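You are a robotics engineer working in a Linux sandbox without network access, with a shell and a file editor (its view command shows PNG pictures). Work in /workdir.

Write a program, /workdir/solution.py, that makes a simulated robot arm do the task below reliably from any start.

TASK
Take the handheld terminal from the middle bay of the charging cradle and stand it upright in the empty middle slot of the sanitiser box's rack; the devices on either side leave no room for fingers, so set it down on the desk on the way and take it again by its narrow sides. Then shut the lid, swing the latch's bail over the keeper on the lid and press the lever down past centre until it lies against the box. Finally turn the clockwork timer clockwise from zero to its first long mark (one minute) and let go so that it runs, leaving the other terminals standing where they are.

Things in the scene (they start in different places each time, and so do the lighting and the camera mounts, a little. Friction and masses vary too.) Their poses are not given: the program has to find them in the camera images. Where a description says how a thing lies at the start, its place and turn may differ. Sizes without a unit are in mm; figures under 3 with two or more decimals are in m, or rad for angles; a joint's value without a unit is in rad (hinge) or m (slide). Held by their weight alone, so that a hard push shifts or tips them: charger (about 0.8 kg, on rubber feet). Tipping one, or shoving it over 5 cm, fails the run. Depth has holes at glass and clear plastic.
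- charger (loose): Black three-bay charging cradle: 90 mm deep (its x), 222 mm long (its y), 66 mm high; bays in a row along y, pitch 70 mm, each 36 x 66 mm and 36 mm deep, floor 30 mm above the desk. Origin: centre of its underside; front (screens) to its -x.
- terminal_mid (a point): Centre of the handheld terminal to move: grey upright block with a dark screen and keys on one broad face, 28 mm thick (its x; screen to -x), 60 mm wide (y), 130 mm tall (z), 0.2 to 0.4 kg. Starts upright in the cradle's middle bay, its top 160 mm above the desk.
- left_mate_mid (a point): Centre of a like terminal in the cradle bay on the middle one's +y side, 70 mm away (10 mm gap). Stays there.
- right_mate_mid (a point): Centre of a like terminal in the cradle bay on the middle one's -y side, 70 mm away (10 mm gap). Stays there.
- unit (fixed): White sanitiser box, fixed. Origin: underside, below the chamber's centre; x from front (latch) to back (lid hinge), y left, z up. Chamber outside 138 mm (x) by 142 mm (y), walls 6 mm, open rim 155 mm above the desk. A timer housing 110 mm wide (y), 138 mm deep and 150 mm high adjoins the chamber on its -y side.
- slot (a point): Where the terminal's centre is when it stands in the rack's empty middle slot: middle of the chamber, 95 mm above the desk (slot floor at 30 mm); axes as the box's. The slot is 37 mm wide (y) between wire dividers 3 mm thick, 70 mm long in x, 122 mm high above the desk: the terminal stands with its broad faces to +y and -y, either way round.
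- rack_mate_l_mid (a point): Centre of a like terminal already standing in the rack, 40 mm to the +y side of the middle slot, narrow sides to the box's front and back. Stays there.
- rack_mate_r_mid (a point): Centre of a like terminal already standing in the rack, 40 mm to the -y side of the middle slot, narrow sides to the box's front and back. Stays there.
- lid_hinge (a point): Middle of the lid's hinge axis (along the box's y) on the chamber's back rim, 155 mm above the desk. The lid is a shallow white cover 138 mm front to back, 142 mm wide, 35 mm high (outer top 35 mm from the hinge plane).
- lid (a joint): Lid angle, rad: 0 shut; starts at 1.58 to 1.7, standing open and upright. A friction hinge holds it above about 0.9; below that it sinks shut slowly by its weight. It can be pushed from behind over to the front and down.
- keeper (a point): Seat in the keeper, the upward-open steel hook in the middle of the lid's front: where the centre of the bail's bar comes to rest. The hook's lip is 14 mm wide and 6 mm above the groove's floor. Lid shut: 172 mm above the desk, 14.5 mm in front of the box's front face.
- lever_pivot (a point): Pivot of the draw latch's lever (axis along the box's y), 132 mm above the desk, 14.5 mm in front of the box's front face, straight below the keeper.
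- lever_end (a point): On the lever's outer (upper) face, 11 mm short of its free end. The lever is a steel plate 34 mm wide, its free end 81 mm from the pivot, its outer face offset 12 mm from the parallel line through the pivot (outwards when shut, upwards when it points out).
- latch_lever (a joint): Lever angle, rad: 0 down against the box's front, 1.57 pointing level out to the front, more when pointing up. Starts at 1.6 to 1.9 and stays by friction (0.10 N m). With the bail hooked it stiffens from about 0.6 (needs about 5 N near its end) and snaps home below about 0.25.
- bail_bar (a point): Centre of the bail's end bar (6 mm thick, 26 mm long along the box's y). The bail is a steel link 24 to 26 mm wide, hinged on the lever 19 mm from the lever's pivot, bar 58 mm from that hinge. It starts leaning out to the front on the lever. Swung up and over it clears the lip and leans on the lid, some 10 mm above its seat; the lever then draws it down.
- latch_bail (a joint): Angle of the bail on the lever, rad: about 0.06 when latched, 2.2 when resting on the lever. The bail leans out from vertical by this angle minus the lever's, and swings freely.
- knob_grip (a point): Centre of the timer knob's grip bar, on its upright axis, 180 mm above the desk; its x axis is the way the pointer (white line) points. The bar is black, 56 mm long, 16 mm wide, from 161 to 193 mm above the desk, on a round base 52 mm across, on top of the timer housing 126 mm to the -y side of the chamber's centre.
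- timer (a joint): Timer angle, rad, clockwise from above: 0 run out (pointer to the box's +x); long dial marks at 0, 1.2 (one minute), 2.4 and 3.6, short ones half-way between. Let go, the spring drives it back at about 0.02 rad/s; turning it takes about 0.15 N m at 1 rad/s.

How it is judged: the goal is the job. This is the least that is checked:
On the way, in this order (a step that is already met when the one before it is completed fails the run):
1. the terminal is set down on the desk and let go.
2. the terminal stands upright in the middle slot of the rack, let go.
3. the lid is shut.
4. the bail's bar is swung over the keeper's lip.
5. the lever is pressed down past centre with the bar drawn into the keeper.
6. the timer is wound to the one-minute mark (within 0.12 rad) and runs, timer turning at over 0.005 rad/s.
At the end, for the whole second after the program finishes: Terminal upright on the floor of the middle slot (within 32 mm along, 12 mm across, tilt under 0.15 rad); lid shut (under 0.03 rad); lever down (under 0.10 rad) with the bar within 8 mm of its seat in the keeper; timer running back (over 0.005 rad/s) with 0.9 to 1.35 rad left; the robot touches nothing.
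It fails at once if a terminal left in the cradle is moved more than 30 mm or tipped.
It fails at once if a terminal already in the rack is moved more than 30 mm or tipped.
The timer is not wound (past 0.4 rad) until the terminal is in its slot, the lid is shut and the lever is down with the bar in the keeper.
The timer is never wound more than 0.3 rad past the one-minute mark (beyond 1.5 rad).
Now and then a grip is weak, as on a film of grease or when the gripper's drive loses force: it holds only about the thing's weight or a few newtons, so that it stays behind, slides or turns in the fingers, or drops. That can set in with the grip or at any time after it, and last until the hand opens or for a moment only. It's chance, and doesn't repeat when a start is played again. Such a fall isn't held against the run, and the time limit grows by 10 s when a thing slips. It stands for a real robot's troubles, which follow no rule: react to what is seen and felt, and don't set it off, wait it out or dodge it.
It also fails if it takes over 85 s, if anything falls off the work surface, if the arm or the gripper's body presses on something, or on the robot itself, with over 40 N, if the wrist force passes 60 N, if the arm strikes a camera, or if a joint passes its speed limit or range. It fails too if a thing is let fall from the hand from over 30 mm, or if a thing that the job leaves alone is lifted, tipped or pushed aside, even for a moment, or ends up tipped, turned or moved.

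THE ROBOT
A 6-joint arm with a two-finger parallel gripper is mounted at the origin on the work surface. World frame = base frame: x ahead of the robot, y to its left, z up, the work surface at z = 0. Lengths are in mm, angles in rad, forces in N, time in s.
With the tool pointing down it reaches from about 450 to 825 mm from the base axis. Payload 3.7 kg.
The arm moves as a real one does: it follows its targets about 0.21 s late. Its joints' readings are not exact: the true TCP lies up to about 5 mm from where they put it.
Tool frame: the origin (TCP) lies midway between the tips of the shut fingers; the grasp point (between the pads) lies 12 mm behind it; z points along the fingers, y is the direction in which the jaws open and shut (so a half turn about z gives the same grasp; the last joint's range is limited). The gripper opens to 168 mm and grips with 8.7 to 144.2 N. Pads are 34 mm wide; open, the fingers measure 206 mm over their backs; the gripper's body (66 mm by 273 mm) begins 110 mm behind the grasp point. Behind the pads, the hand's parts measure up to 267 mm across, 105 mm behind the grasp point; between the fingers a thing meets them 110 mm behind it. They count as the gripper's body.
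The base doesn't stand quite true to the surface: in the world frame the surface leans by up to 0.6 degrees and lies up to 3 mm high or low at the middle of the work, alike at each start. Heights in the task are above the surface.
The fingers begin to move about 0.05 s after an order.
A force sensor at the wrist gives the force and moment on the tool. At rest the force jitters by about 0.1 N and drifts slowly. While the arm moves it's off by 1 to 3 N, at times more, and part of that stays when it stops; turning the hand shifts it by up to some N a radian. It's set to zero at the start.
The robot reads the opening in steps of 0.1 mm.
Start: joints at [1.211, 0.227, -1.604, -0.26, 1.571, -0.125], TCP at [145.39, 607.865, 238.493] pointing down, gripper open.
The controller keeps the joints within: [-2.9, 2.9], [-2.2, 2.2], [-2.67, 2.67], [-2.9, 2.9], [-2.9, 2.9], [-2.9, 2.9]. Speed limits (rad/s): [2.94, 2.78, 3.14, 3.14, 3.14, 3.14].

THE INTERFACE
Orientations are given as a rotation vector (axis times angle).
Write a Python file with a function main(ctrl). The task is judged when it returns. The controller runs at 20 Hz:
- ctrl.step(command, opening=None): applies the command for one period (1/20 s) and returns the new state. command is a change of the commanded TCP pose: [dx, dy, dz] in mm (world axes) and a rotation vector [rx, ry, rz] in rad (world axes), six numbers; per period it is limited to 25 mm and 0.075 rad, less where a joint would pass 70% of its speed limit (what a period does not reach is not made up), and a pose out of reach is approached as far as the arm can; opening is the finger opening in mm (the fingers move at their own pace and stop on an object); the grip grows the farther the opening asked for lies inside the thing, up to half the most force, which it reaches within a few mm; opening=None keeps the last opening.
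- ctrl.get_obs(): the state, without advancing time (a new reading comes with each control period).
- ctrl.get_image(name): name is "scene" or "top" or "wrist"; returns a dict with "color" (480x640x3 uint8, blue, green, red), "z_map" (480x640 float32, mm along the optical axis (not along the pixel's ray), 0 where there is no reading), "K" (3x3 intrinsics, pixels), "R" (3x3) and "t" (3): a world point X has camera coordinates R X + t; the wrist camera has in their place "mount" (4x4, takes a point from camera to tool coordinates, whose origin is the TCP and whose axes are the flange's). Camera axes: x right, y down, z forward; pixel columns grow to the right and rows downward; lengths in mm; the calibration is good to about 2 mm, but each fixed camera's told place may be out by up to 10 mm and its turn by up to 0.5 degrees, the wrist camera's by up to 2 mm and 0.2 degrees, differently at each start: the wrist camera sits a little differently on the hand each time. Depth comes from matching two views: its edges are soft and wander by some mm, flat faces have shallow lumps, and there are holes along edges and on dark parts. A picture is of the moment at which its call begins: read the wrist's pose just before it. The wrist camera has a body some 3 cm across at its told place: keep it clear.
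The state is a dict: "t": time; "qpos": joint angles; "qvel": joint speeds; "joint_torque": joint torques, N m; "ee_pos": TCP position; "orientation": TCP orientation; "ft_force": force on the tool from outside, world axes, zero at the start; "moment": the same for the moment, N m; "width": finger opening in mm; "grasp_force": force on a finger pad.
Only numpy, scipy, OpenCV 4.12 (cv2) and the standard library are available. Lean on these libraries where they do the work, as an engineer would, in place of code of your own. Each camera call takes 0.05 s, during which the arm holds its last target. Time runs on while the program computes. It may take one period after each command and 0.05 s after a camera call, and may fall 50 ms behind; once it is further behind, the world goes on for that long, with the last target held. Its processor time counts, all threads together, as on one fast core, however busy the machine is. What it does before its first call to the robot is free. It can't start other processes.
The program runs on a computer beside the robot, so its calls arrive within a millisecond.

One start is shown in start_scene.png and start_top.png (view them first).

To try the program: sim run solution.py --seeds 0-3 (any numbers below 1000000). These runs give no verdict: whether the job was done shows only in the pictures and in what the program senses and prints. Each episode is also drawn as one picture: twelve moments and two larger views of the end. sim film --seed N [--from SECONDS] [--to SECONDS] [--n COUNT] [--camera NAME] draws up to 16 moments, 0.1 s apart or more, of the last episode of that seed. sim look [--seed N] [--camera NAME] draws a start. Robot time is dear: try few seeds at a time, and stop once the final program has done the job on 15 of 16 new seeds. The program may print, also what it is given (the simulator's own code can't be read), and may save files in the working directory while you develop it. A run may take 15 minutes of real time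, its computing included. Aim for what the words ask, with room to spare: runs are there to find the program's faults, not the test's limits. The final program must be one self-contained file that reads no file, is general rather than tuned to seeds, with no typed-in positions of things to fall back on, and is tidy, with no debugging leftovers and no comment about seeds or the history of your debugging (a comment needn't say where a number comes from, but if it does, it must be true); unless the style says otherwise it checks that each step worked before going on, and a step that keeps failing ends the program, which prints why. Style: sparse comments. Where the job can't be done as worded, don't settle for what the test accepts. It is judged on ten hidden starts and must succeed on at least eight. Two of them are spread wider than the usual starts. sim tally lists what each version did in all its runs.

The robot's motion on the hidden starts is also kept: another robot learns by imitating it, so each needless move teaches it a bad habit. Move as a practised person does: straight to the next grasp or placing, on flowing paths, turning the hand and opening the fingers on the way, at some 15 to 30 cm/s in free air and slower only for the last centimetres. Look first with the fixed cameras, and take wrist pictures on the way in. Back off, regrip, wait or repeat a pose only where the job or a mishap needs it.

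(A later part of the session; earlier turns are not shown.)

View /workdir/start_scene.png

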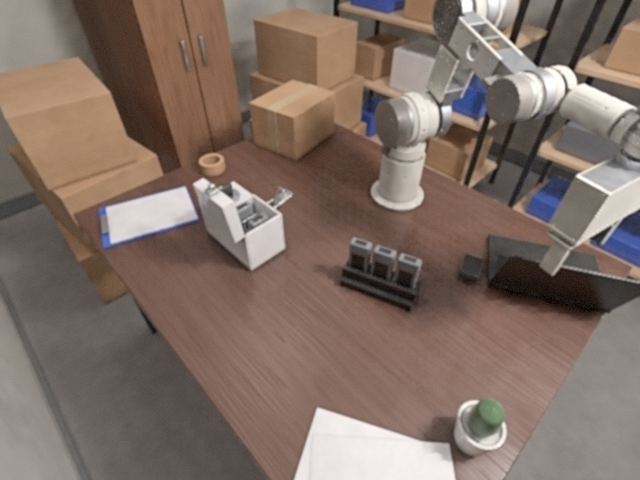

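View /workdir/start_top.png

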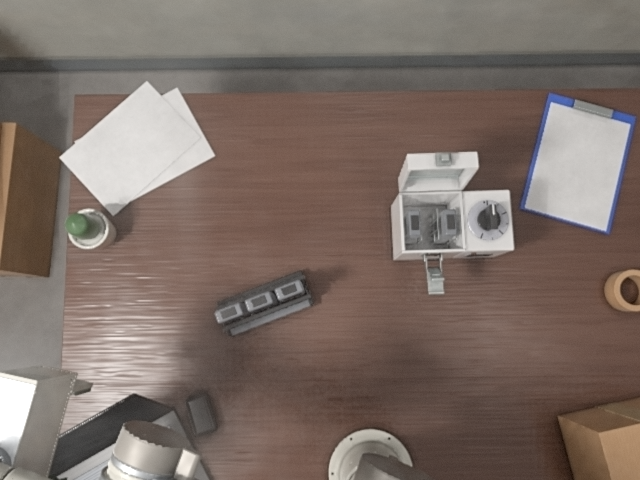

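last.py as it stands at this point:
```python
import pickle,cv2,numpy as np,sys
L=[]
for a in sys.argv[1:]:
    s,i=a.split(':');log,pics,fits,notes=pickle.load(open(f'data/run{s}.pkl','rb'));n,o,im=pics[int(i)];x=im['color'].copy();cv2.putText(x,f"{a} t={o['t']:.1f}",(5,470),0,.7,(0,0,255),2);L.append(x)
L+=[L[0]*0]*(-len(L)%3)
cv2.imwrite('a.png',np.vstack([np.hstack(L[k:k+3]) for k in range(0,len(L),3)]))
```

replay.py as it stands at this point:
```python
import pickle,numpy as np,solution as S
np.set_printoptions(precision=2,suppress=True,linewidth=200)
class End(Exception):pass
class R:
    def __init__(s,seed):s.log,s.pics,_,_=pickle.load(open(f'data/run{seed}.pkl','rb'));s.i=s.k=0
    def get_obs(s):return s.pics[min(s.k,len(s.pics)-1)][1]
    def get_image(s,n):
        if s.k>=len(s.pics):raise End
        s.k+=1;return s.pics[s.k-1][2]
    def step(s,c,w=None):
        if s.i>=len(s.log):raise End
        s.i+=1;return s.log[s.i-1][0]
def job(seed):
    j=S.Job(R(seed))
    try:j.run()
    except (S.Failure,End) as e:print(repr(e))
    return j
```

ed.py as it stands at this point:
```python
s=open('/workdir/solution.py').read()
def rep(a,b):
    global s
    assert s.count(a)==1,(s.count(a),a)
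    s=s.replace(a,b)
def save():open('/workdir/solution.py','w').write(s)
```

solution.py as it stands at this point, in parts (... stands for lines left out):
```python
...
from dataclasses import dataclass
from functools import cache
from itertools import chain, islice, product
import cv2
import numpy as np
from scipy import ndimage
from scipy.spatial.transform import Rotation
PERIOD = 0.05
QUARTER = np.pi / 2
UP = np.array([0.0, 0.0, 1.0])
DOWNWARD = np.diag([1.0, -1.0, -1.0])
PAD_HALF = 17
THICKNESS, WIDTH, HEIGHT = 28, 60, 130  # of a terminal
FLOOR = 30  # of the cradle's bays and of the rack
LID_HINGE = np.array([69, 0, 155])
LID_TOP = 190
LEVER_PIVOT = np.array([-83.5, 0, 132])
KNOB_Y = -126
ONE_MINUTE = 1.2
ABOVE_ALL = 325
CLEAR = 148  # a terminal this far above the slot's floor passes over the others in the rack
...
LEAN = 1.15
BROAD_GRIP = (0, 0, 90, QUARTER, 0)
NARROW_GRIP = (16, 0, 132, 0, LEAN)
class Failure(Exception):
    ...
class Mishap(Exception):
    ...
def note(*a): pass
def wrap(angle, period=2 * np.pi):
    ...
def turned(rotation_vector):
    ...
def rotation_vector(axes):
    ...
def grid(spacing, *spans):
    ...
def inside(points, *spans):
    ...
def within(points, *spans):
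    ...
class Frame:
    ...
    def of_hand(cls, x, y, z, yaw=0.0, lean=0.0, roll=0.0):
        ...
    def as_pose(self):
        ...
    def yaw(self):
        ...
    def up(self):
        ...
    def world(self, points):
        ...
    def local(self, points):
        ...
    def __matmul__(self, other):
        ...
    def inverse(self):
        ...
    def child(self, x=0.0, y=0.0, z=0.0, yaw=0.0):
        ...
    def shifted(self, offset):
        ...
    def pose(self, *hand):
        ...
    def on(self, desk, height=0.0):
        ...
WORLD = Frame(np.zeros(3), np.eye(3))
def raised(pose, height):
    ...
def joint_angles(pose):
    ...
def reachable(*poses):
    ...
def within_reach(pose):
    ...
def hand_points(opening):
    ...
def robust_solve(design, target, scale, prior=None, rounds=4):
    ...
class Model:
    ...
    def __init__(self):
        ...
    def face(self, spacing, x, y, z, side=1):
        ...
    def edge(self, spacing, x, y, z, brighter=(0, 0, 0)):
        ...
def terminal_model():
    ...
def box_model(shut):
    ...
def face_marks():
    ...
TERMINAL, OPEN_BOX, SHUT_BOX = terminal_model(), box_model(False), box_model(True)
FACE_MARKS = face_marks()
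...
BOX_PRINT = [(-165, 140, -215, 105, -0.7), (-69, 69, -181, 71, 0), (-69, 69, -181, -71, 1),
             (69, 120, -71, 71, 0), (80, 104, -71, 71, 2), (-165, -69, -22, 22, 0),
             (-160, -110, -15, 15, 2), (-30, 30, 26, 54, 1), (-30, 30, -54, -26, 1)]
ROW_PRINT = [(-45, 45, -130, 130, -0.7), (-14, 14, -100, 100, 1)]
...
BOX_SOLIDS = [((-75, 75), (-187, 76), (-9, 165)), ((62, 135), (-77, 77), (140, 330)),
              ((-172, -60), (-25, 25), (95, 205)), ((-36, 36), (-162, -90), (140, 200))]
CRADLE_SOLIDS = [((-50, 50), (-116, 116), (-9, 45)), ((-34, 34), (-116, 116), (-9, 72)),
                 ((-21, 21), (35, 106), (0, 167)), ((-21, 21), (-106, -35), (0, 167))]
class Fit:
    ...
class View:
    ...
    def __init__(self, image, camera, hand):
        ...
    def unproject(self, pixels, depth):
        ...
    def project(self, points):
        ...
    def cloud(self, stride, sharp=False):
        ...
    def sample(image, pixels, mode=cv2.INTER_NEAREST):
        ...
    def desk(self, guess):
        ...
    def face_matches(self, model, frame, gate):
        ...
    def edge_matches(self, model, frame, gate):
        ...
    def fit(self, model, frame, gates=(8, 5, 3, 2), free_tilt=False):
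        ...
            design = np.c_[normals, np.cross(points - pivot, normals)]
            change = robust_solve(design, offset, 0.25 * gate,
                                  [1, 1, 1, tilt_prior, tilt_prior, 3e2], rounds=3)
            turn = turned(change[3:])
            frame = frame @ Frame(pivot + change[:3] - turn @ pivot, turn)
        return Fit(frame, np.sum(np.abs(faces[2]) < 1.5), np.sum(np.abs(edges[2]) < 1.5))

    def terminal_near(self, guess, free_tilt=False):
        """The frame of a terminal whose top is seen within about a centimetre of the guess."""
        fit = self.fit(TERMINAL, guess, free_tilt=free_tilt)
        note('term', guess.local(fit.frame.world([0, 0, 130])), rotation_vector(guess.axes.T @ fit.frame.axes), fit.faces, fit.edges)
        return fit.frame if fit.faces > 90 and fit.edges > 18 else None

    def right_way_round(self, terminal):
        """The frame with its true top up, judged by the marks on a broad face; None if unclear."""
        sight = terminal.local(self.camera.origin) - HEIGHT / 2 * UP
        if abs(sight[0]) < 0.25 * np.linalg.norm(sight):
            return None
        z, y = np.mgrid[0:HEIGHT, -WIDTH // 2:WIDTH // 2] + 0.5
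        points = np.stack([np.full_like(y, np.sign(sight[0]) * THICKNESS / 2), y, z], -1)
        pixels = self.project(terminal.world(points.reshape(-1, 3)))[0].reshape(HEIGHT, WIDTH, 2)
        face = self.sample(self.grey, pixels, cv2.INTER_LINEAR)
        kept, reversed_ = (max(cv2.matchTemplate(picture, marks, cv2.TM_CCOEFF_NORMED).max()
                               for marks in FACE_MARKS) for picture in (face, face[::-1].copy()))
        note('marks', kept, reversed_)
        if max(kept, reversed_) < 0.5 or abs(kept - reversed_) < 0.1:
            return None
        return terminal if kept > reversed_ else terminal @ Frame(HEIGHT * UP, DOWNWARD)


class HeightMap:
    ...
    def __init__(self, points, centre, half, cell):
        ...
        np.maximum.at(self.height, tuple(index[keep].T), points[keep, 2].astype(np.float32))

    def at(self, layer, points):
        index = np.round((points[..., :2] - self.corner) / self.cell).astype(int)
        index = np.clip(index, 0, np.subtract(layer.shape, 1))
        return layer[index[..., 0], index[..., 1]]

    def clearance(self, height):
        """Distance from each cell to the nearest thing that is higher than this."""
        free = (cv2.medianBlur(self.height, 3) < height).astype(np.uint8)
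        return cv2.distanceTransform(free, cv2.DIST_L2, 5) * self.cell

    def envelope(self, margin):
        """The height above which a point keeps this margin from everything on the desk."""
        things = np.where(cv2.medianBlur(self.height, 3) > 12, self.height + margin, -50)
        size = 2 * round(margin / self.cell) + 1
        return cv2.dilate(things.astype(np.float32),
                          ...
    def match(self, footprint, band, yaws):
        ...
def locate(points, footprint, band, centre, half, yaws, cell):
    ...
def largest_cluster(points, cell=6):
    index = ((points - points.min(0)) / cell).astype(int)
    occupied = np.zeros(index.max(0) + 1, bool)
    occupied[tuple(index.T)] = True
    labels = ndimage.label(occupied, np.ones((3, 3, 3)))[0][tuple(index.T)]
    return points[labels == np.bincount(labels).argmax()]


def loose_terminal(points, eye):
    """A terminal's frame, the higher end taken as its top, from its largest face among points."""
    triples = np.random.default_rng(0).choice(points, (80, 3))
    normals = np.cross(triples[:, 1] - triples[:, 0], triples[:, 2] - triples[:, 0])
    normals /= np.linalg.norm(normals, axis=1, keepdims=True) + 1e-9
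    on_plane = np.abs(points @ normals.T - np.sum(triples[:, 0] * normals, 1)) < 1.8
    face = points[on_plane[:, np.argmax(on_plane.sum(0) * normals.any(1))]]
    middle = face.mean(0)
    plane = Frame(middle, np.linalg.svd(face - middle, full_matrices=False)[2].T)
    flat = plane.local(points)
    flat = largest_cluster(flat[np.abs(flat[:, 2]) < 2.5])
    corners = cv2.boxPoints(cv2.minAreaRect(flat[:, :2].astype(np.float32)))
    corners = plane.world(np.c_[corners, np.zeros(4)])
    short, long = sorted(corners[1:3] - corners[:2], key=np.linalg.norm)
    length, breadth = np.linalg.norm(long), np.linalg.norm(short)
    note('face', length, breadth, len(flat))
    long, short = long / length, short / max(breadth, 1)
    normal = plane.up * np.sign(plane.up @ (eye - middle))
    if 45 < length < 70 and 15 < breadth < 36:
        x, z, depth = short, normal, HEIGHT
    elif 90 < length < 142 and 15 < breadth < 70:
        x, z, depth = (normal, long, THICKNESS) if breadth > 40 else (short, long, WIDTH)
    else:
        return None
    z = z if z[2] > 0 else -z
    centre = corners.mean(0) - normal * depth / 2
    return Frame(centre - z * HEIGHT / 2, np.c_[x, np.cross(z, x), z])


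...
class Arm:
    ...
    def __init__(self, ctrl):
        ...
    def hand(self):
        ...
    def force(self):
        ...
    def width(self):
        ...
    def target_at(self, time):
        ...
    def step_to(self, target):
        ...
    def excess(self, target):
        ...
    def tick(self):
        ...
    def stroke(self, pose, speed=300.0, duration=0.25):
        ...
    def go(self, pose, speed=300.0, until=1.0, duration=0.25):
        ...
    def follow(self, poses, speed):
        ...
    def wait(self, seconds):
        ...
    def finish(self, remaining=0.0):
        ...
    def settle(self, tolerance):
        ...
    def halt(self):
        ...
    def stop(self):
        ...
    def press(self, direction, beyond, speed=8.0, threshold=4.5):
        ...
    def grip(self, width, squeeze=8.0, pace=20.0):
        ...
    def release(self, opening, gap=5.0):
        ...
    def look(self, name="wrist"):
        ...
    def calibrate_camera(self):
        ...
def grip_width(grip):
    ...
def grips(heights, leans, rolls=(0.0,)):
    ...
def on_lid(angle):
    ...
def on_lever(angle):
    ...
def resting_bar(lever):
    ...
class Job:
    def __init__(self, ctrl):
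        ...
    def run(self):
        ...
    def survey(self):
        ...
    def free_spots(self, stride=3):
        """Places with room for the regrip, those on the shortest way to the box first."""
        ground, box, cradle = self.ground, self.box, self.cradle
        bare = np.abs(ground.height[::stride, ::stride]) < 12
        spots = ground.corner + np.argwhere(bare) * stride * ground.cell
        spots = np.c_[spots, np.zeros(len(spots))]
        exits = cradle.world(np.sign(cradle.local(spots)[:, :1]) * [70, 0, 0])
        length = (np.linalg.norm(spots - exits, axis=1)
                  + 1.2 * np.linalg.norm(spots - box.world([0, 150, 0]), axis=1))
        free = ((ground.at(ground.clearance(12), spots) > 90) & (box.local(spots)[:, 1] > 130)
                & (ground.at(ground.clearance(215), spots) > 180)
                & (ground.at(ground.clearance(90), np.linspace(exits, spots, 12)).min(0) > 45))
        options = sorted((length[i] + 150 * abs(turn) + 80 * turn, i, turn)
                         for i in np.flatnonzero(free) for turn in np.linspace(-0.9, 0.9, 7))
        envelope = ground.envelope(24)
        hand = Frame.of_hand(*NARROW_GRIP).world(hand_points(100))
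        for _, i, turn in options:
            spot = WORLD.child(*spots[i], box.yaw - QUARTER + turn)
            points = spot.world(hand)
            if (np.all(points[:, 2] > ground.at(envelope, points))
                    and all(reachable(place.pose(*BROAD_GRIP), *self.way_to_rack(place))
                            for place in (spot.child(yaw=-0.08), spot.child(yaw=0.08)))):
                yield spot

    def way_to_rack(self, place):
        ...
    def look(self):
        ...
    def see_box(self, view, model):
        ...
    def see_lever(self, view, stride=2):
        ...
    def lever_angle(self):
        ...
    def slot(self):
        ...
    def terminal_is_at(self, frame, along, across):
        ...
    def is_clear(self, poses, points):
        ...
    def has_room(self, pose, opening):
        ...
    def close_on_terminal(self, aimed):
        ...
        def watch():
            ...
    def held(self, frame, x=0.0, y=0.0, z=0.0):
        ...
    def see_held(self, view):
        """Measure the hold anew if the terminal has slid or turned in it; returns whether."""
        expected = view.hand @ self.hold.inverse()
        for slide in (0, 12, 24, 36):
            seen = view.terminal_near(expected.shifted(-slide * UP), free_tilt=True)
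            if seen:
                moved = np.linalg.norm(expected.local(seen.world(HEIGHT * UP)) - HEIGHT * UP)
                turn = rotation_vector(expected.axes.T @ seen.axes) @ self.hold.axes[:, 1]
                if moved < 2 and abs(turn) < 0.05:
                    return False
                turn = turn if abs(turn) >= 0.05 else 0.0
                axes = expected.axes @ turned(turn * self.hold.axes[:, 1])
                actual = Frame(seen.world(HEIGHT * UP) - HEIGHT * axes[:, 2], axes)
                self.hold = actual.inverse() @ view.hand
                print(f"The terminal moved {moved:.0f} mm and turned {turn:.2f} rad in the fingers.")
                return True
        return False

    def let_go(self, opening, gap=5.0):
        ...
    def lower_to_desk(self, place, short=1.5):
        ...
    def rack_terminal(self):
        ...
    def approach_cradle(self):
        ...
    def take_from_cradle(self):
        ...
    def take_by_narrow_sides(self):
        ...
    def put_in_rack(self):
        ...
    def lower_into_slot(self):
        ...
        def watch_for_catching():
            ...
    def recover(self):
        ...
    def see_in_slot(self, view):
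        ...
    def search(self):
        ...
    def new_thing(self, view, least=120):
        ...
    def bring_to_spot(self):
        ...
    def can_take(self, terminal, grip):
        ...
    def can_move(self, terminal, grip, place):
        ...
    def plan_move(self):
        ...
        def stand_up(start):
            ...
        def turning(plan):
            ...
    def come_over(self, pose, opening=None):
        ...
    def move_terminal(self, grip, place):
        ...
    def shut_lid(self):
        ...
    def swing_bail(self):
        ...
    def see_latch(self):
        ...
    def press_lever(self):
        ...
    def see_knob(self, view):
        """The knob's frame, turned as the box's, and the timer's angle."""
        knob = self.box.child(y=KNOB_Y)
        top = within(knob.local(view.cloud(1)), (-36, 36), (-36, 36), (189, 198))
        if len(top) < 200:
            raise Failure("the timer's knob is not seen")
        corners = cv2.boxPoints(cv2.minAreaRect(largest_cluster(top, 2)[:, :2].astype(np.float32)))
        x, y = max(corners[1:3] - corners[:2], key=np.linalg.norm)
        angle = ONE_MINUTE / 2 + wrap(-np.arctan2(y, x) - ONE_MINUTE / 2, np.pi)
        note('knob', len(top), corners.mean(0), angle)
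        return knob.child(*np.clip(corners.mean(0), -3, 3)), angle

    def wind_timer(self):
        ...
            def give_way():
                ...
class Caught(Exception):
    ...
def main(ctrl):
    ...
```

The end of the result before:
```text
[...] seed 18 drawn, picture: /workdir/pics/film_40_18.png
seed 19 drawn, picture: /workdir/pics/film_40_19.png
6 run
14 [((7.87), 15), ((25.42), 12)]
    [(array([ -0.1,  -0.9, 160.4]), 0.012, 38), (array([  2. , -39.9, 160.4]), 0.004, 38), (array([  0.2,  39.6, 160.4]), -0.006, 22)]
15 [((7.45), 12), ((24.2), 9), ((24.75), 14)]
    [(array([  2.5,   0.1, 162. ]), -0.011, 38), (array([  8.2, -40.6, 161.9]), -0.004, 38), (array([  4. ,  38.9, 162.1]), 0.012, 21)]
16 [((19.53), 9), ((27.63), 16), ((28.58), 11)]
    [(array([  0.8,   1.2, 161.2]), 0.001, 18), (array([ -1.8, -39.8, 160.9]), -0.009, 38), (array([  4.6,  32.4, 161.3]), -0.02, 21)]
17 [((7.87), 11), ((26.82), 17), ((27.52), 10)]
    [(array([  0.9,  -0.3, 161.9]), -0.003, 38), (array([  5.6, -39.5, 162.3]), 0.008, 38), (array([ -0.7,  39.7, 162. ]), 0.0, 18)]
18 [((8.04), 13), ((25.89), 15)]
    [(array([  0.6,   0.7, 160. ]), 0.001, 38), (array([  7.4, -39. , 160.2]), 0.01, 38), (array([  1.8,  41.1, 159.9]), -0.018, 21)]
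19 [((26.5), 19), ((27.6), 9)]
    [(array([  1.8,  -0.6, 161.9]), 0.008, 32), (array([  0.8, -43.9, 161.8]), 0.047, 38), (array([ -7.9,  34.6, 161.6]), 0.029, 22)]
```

```bash
cd /workdir; grep -A50 'seed 16:' last.txt | awk '$1>16 && $1<19'; python3 last.py 16:11 16:12 19:11 19:0 16:0 19:6; cat > d5.py <<'E'
from replay import *
j=S.Job(R(19));j.survey()
hand=S.Frame.of_hand(*S.NARROW_GRIP).world(S.hand_points(100));g=j.ground;env=g.envelope(24)
for y in(150,120,90):
  for x in(430,470,510,550,600,650,700,750):
    r=''
    for turn in np.linspace(-.9,.9,7):
        s=S.WORLD.child(x,y,0,j.box.yaw-S.QUARTER+turn);p=s.world(hand)
        r+='c' if not np.all(p[:,2]>g.at(env,p)) else 'O' if all(S.reachable(q.pose(*S.BROAD_GRIP),*j.way_to_rack(q)) for q in(s.child(yaw=-.08),s.child(yaw=.08))) else 'r'
    P=np.array([x,y]);print(x,y,r,[round(float(g.at(g.clearance(h),P))) for h in(12,215)])
s=S.WORLD.child(510,90,0,j.box.yaw-S.QUARTER);print([S.joint_angles(w) for w in j.way_to_rack(s)])
E
python3 d5.py
```

View /workdir/a.png

```text
    16.43 seated [0.141 0.455 0.286]
    16.93 lever 173 1.783
    16.93 term [  0.172   0.468 130.603] [-0.002  0.007  0.   ] 210 18
    16.93 term [ -0.161   1.191 130.406] [-0.021 -0.013 -0.02 ] 153 16
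    16.93 term [  0.473  -0.678 130.521] [0.014 0.025 0.016] 144 10
    16.93 term [  0.683   5.191 130.428] [-0.     0.034 -0.005] 84 8
    16.93 term [  1.367  -4.387 129.588] [0.046 0.022 0.044] 76 12
    16.93 >>> Trying again: the terminal is not standing in its slot.
    17.33 term [ -0.032   0.053 130.321] [-0.     0.     0.015] 192 18
    17.33 term [  0.002   0.417 130.737] [-0.01   0.018  0.008] 200 19
430 150 cccccrr [166, 317]
470 150 ccccccr [139, 288]
510 150 ccccccc [106, 257]
550 150 ccccccc [77, 231]
600 150 ccccccc [60, 204]
650 150 ccccccc [66, 194]
700 150 rrccccc [92, 186]
750 150 rrrcccc [122, 193]
430 120 rrccrrr [166, 299]
470 120 cccccrr [144, 270]
510 120 ccccccr [126, 236]
550 120 ccccccc [101, 208]
600 120 ccccccc [90, 179]
650 120 rcccccc [96, 164]
700 120 rrccccc [116, 156]
750 120 rrrcccc [146, 163]
430 90 rrrcrrr [143, 280]
470 90 crcccrr [120, 252]
510 90 ccccccr [98, 218]
550 90 ccccccc [90, 185]
600 90 ccccccc [96, 155]
650 90 rcccccc [102, 134]
700 90 rrccccc [111, 126]
750 90 rrrcccc [133, 133]
[array([ 0.45,  0.69, -1.27,  0.52,  0.73,  2.62]), array([ 0.45,  0.61, -0.86,  1.02,  0.73,  2.62]), array([ 0.33,  0.82, -0.54,  1.02,  0.64,  2.49])]
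```

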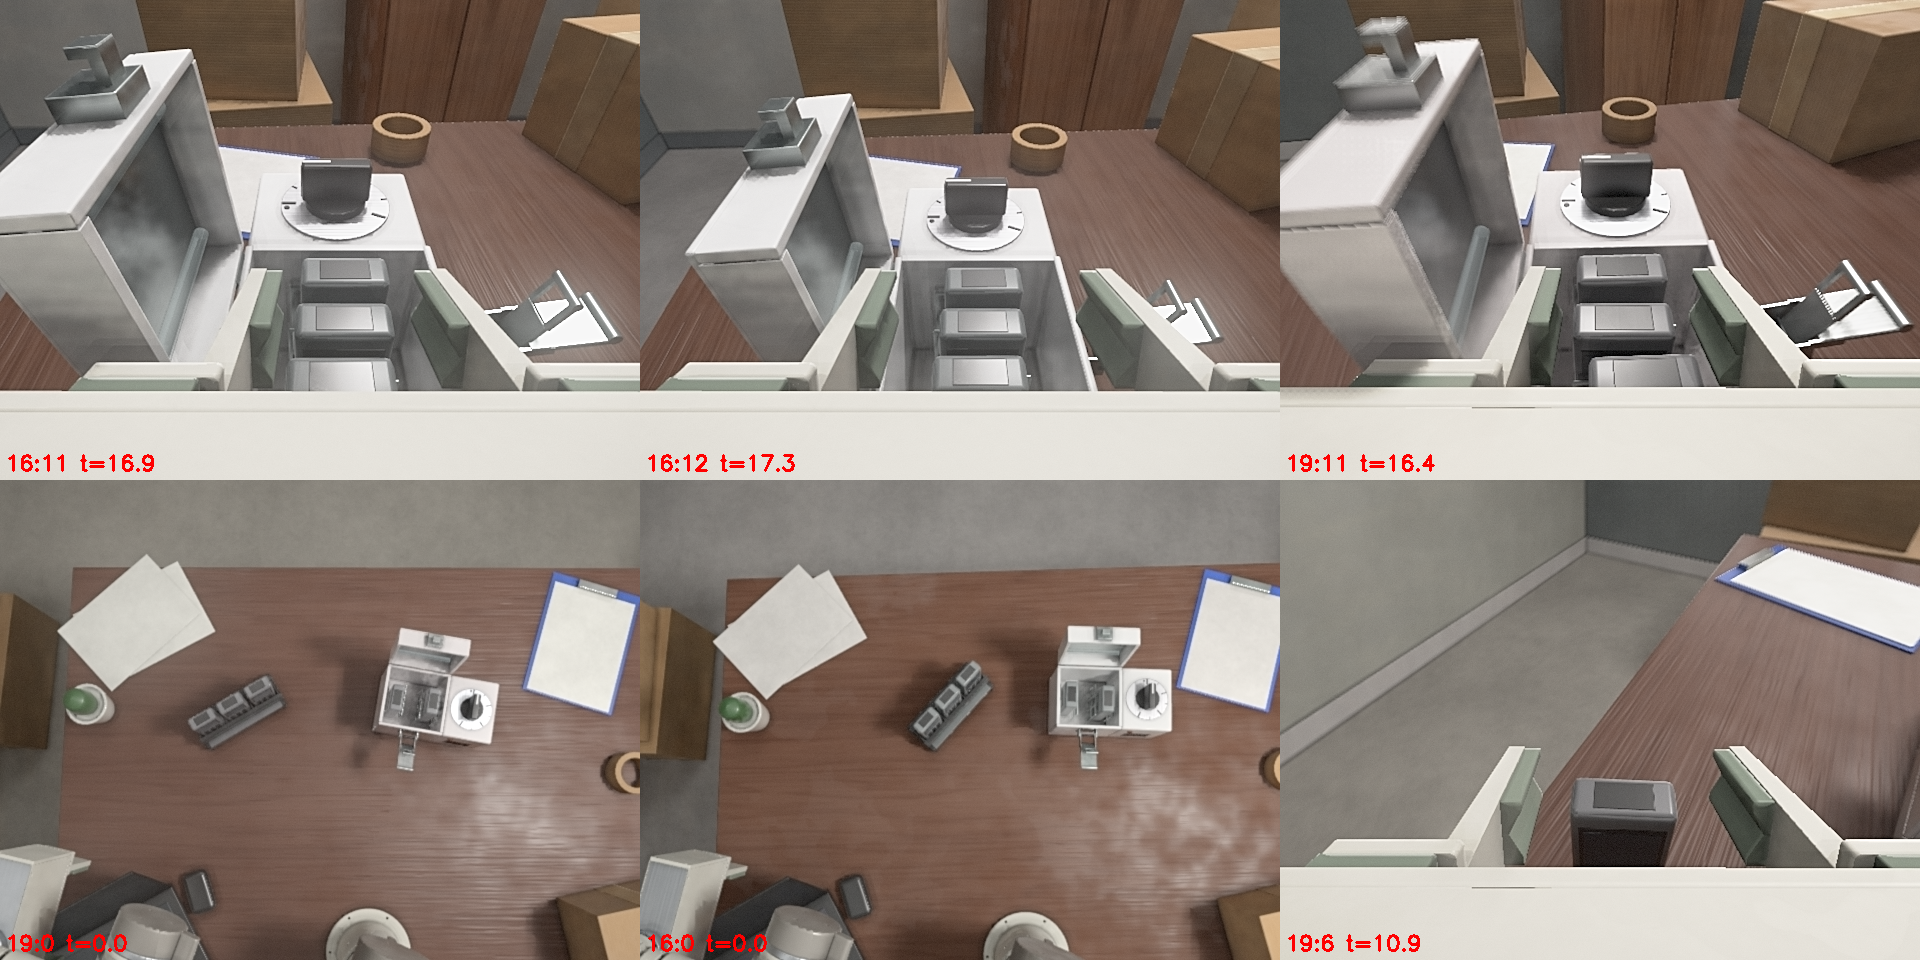

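```bash
cd /workdir; python3 - <<'E'
from ed import *
import ed
def cut(a,b,new):
    i=ed.s.index(a);j=ed.s.index(b,i);ed.s=ed.s[:i]+new+ed.s[j:]
cut("    def terminal_near","    def right_way_round",'''    def terminal_near(self, guess, free_tilt=False):
        """The frame of a terminal whose top is seen within about a centimetre of the guess."""
        fit = self.fit(TERMINAL, guess, free_tilt=free_tilt)
        note('term', guess.local(fit.frame.world([0, 0, 130])), rotation_vector(guess.axes.T @ fit.frame.axes), fit.faces, fit.edges)
        if fit.faces < 110:
            return None
        if fit.edges >= 30:
            return fit.frame
        # Glare can wash out the window; the top's outline in depth then stands in for it.
        top = within(fit.frame.local(self.cloud(2)), (-22, 22), (-37, 37), (HEIGHT - 2, HEIGHT + 2))
        centre, long, short = outline(largest_cluster(top, 4))
        note('outline', centre, long, short)
        if np.linalg.norm(long) < 47 or np.linalg.norm(short) < 17:
            return None
        return fit.frame.child(*centre, 0, wrap(np.arctan2(long[1], long[0]) - QUARTER, np.pi))

''')
rep('''def loose_terminal(points, eye):''','''def outline(points):
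    """The centre, the long side and the short side of the least rectangle around points' x and y."""
    corners = cv2.boxPoints(cv2.minAreaRect(points[:, :2].astype(np.float32)))
    short, long = sorted(corners[1:3] - corners[:2], key=np.linalg.norm)
    return corners.mean(0), long, short


def loose_terminal(points, eye):''')
cut("    flat = largest_cluster(flat[","    length, breadth =",'''    centre, long, short = outline(largest_cluster(flat[np.abs(flat[:, 2]) < 2.5]))
    long, short = plane.axes[:, :2] @ long, plane.axes[:, :2] @ short
''')
rep("centre = corners.mean(0) - normal * depth / 2","centre = plane.world([*centre, 0]) - normal * depth / 2")
rep('''        corners = cv2.boxPoints(cv2.minAreaRect(largest_cluster(top, 2)[:, :2].astype(np.float32)))
        x, y = max(corners[1:3] - corners[:2], key=np.linalg.norm)
''','''        centre, (x, y), _ = outline(largest_cluster(top, 2))
''')
ed.s=ed.s.replace("note('knob', len(top), corners.mean(0)","note('knob', len(top), centre").replace("np.clip(corners.mean(0), -3, 3)","np.clip(centre, -4, 4)")
rep('''            seen = view.terminal_near(expected.shifted(-slide * UP), free_tilt=True)
            if seen:
''','''            fit = view.fit(TERMINAL, expected.shifted(-slide * UP), free_tilt=True)
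            if fit.faces >= 120:
                seen = fit.frame
''')
rep('''    def clearance(self, height):
        """Distance from each cell to the nearest thing that is higher than this."""
        free = (cv2.medianBlur(self.height, 3) < height).astype(np.uint8)
        return cv2.distanceTransform(free, cv2.DIST_L2, 5) * self.cell
''','''    def clearance(self, height, lowest=-np.inf):
        """Distance from each cell to the nearest one that is higher than height or below lowest."""
        level = cv2.medianBlur(self.height, 3)
        free = ((level < height) & (level > lowest)).astype(np.uint8)
        return cv2.distanceTransform(free, cv2.DIST_L2, 5) * self.cell
''')
rep("ground.at(ground.clearance(12), spots) > 90)","ground.at(ground.clearance(12, -20), spots) > 85)")
rep("ground.envelope(24)","ground.envelope(16)")
save()
E
cat > d6.py <<'E'
from replay import *
import time
for seed in range(2,20):
    j=S.Job(R(seed));t=time.time();j.survey();print(seed,j.spot.origin[:2],round(j.spot.yaw-j.box.yaw+np.pi/2,2),round(time.time()-t,2),end=' | ')
print()
# depth fallback accuracy on real standing / slot views
o=S.View.terminal_near;E=[]
def tn(s,g,free_tilt=False):
    r=o(s,g,free_tilt)
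    f=s.fit(S.TERMINAL,g,free_tilt=free_tilt)
    if r and f.edges>=36:
        top=S.within(r.local(s.cloud(2)),(-22,22),(-37,37),(128,132));c,l,sh=S.outline(S.largest_cluster(top,4));E.append([*c,S.wrap(np.arctan2(l[1],l[0])-S.QUARTER,np.pi),np.linalg.norm(l),np.linalg.norm(sh)])
    elif f.faces>110:print('fallback',r and g.local(r.origin))
    return r
S.View.terminal_near=tn
for seed in range(14,20):job(seed)
E=np.array(E);print(len(E),E.mean(0),E.std(0),E.min(0),E.max(0))
E
python3 d6.py
cat > d7.py <<'E'
from replay import *
import time
j=S.Job(R(14));j.survey();g=j.ground;H=g.height.copy();idx=np.indices(H.shape).reshape(2,-1).T;P=np.c_[g.corner+idx*g.cell,np.zeros(len(idx))]
m=S.inside(j.box.local(P),(-200,190),(-260,110),(-1,1))|S.inside(j.cradle.local(P),(-90,100),(-150,180),(-1,1));H.ravel()[m]=0
rng=np.random.default_rng(1);bad=0;Q=[];L=[];low=[]
for k in range(150):
    while 1:
        box=S.WORLD.child(rng.uniform(545,630),rng.uniform(-200,-55),0,rng.uniform(-.35,.3));cr=S.WORLD.child(rng.uniform(380,670),rng.uniform(130,440),0,rng.uniform(-.45,1.0))
        if np.hypot(*cr.origin[:2])>450 and np.linalg.norm(cr.origin-box.origin)>290:break
    h=H.copy().ravel()
    for f,parts in((box,[(-71,71,-183,73,158),(69,120,-73,73,300),(-163,-69,-19,19,175)]),(cr,[(-47,47,-113,113,50),(-16,16,-102,102,163)])):
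        l=f.local(P)
        for x0,x1,y0,y1,z in parts:h[S.inside(l[:,:2],(x0,x1),(y0,y1))]=z
    g.height=h.reshape(H.shape);j.box,j.cradle=box,cr
    s=next(j.free_spots(),None)
    if not s:bad+=1;print('none',box.origin[:2],round(box.yaw,2),cr.origin[:2],round(cr.yaw,2),[S.joint_angles(w) for w in j.way_to_rack(j.slot)][2]);continue
    L.append(np.linalg.norm(s.origin-cr.origin)+np.linalg.norm(s.origin-box.origin)-np.linalg.norm(cr.origin-box.origin))
    poses=[cr.pose(0,0,120,S.QUARTER),j.slot.pose(*S.NARROW_GRIP),j.slot.child(z=148).pose(*S.NARROW_GRIP),box.pose(162,50,315,0,.2),box.pose(*S.on_lever(1.3)),box.pose(0,-126,171,-1.22)]
    Q.append([q if q is not None else [np.nan]*6 for q in map(S.joint_angles,poses)])
    p=poses[1];q=S.joint_angles(p);F=S.Frame.of_hand(*p);w=F.world([0,0,-313.4]);pit=q[1]-q[2]+q[3];al=S.turned([0,0,q[0]])@[np.sin(pit),0,np.cos(pit)];ay=S.turned([0,0,q[0]])[:,1]
    pts=np.vstack([w-al*d-[0,0,40] for d in range(0,230,20)]+[w-al*230-ay*d-[0,0,62] for d in range(-30,140,20)]);low.append((pts[:,2]-np.maximum(g.at(g.envelope(30),pts)-30,0)).min())
Q=np.array(Q,float);print(bad,np.percentile(L,[50,90,100]),np.isnan(Q).sum(0)[:,0],'link clearance',np.sort(low)[:6]);print(np.nanmin(Q,0));print(np.nanmax(Q,0))
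E
python3 d7.py
```

```text
2 [564.  52.] 0.0 0.49 | 3 [438. 232.] 0.0 0.39 | 4 [744. 196.] 0.6 0.96 | 5 [654. 124.] 0.3 0.41 | 6 [510.  16.] 0.0 0.26 | 7 [528.  88.] 0.0 0.26 | 8 [708. 178.] 0.3 0.48 | 9 [510.  -2.] -0.3 0.33 | 10 [744.  70.] 0.3 0.54 | 11 [708.  88.] 0.6 0.8 | 12 [600. 142.] 0.3 0.3 | 13 [510.  70.] -0.0 0.47 | 14 [546.  88.] -0.0 0.27 | 15 [654. 124.] 0.3 0.35 | 16 [690. 250.] 0.6 0.87 | 17 [546.  34.] -0.0 0.33 | 18 [528.  88.] 0.6 0.32 | 19 [456. 268.] 0.9 1.16 | 
fallback [-2.01  1.03  0.61]
Trying again: the lid is still ajar.
End()
Trying again: the grip is weak.
The terminal moved 3 mm and turned 0.00 rad in the fingers.
Failure('a pose that the job needs is out of reach')
18 [-0.81  0.97  0.   55.72 23.86] [0.48 1.29 0.02 2.35 1.04] [-1.73 -0.51 -0.06 53.4  21.7 ] [ 0.13  4.53  0.04 64.08 25.84]
none [588.5  -62.18] -0.26 [655.11 226.67] 0.16 None
none [ 603.62 -127.45] -0.3 [521.65 195.98] -0.26 None
none [ 577.43 -126.95] -0.34 [523.14 431.2 ] -0.04 None
none [575.83 -89.69] -0.33 [509.58 245.27] 0.24 None
none [ 615.23 -191.03] -0.29 [659.32 363.54] 0.04 [ 0.15  0.95 -0.33  1.05  0.6   2.43]
none [ 623.78 -109.76] -0.27 [412.82 274.44] -0.32 None
none [ 598.7  -110.62] -0.33 [614.15 373.91] 0.88 None
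none [559.16 -67.25] -0.25 [599.59 226.88] 0.07 [ 0.35  1.05 -0.07  1.35  0.71  2.6 ]
none [592.07 -65.74] -0.35 [427.06 353.27] 0.12 None
none [605.49 -73.55] -0.17 [572.84 417.1 ] -0.39 [ 0.34  1.04 -0.13  1.23  0.65  2.51]
none [583.27 -65.98] -0.3 [425.3  431.58] 0.87 None
none [627.61 -78.53] -0.34 [517.2  312.64] 0.84 None
none [ 591.25 -104.51] -0.28 [416.63 432.41] 0.74 None
none [ 583.63 -112.85] -0.29 [462.68 425.89] 0.5 None
none [585.65 -66.47] -0.19 [445.94 435.55] 0.86 [ 0.35  0.96 -0.27  1.2   0.67  2.54]
none [ 597.65 -135.61] -0.31 [487.77 397.83] -0.01 None
16 [ 77.   205.02 291.35] [0 0 0 0 0 0] link clearance [40.42 68.19 71.44 72.87 78.69 80.19]
[[ 0.12 -0.1  -2.37 -0.7   1.57 -2.35]
 [-0.02  0.43 -2.22 -2.1   0.42  0.97]
 [-0.02  0.12 -2.28 -1.67  0.42  0.97]
 [-0.36  0.25 -1.48 -0.36  1.57 -0.55]
 [-0.68 -0.35 -2.52 -0.68  1.57 -0.97]
 [-0.67  0.13 -1.94 -0.5   1.57  0.35]]
[[ 0.69  0.84 -1.05 -0.31  1.57 -0.45]
 [ 0.24  0.99 -1.45  0.2   0.56  2.35]
 [ 0.24  0.54 -1.19  0.61  0.56  2.35]
 [-0.1   0.62 -0.97 -0.22  1.68  0.02]
 [-0.27  0.08 -2.16 -0.6   1.57 -0.09]
 [-0.39  0.58 -1.32 -0.33  1.57  0.94]]
```

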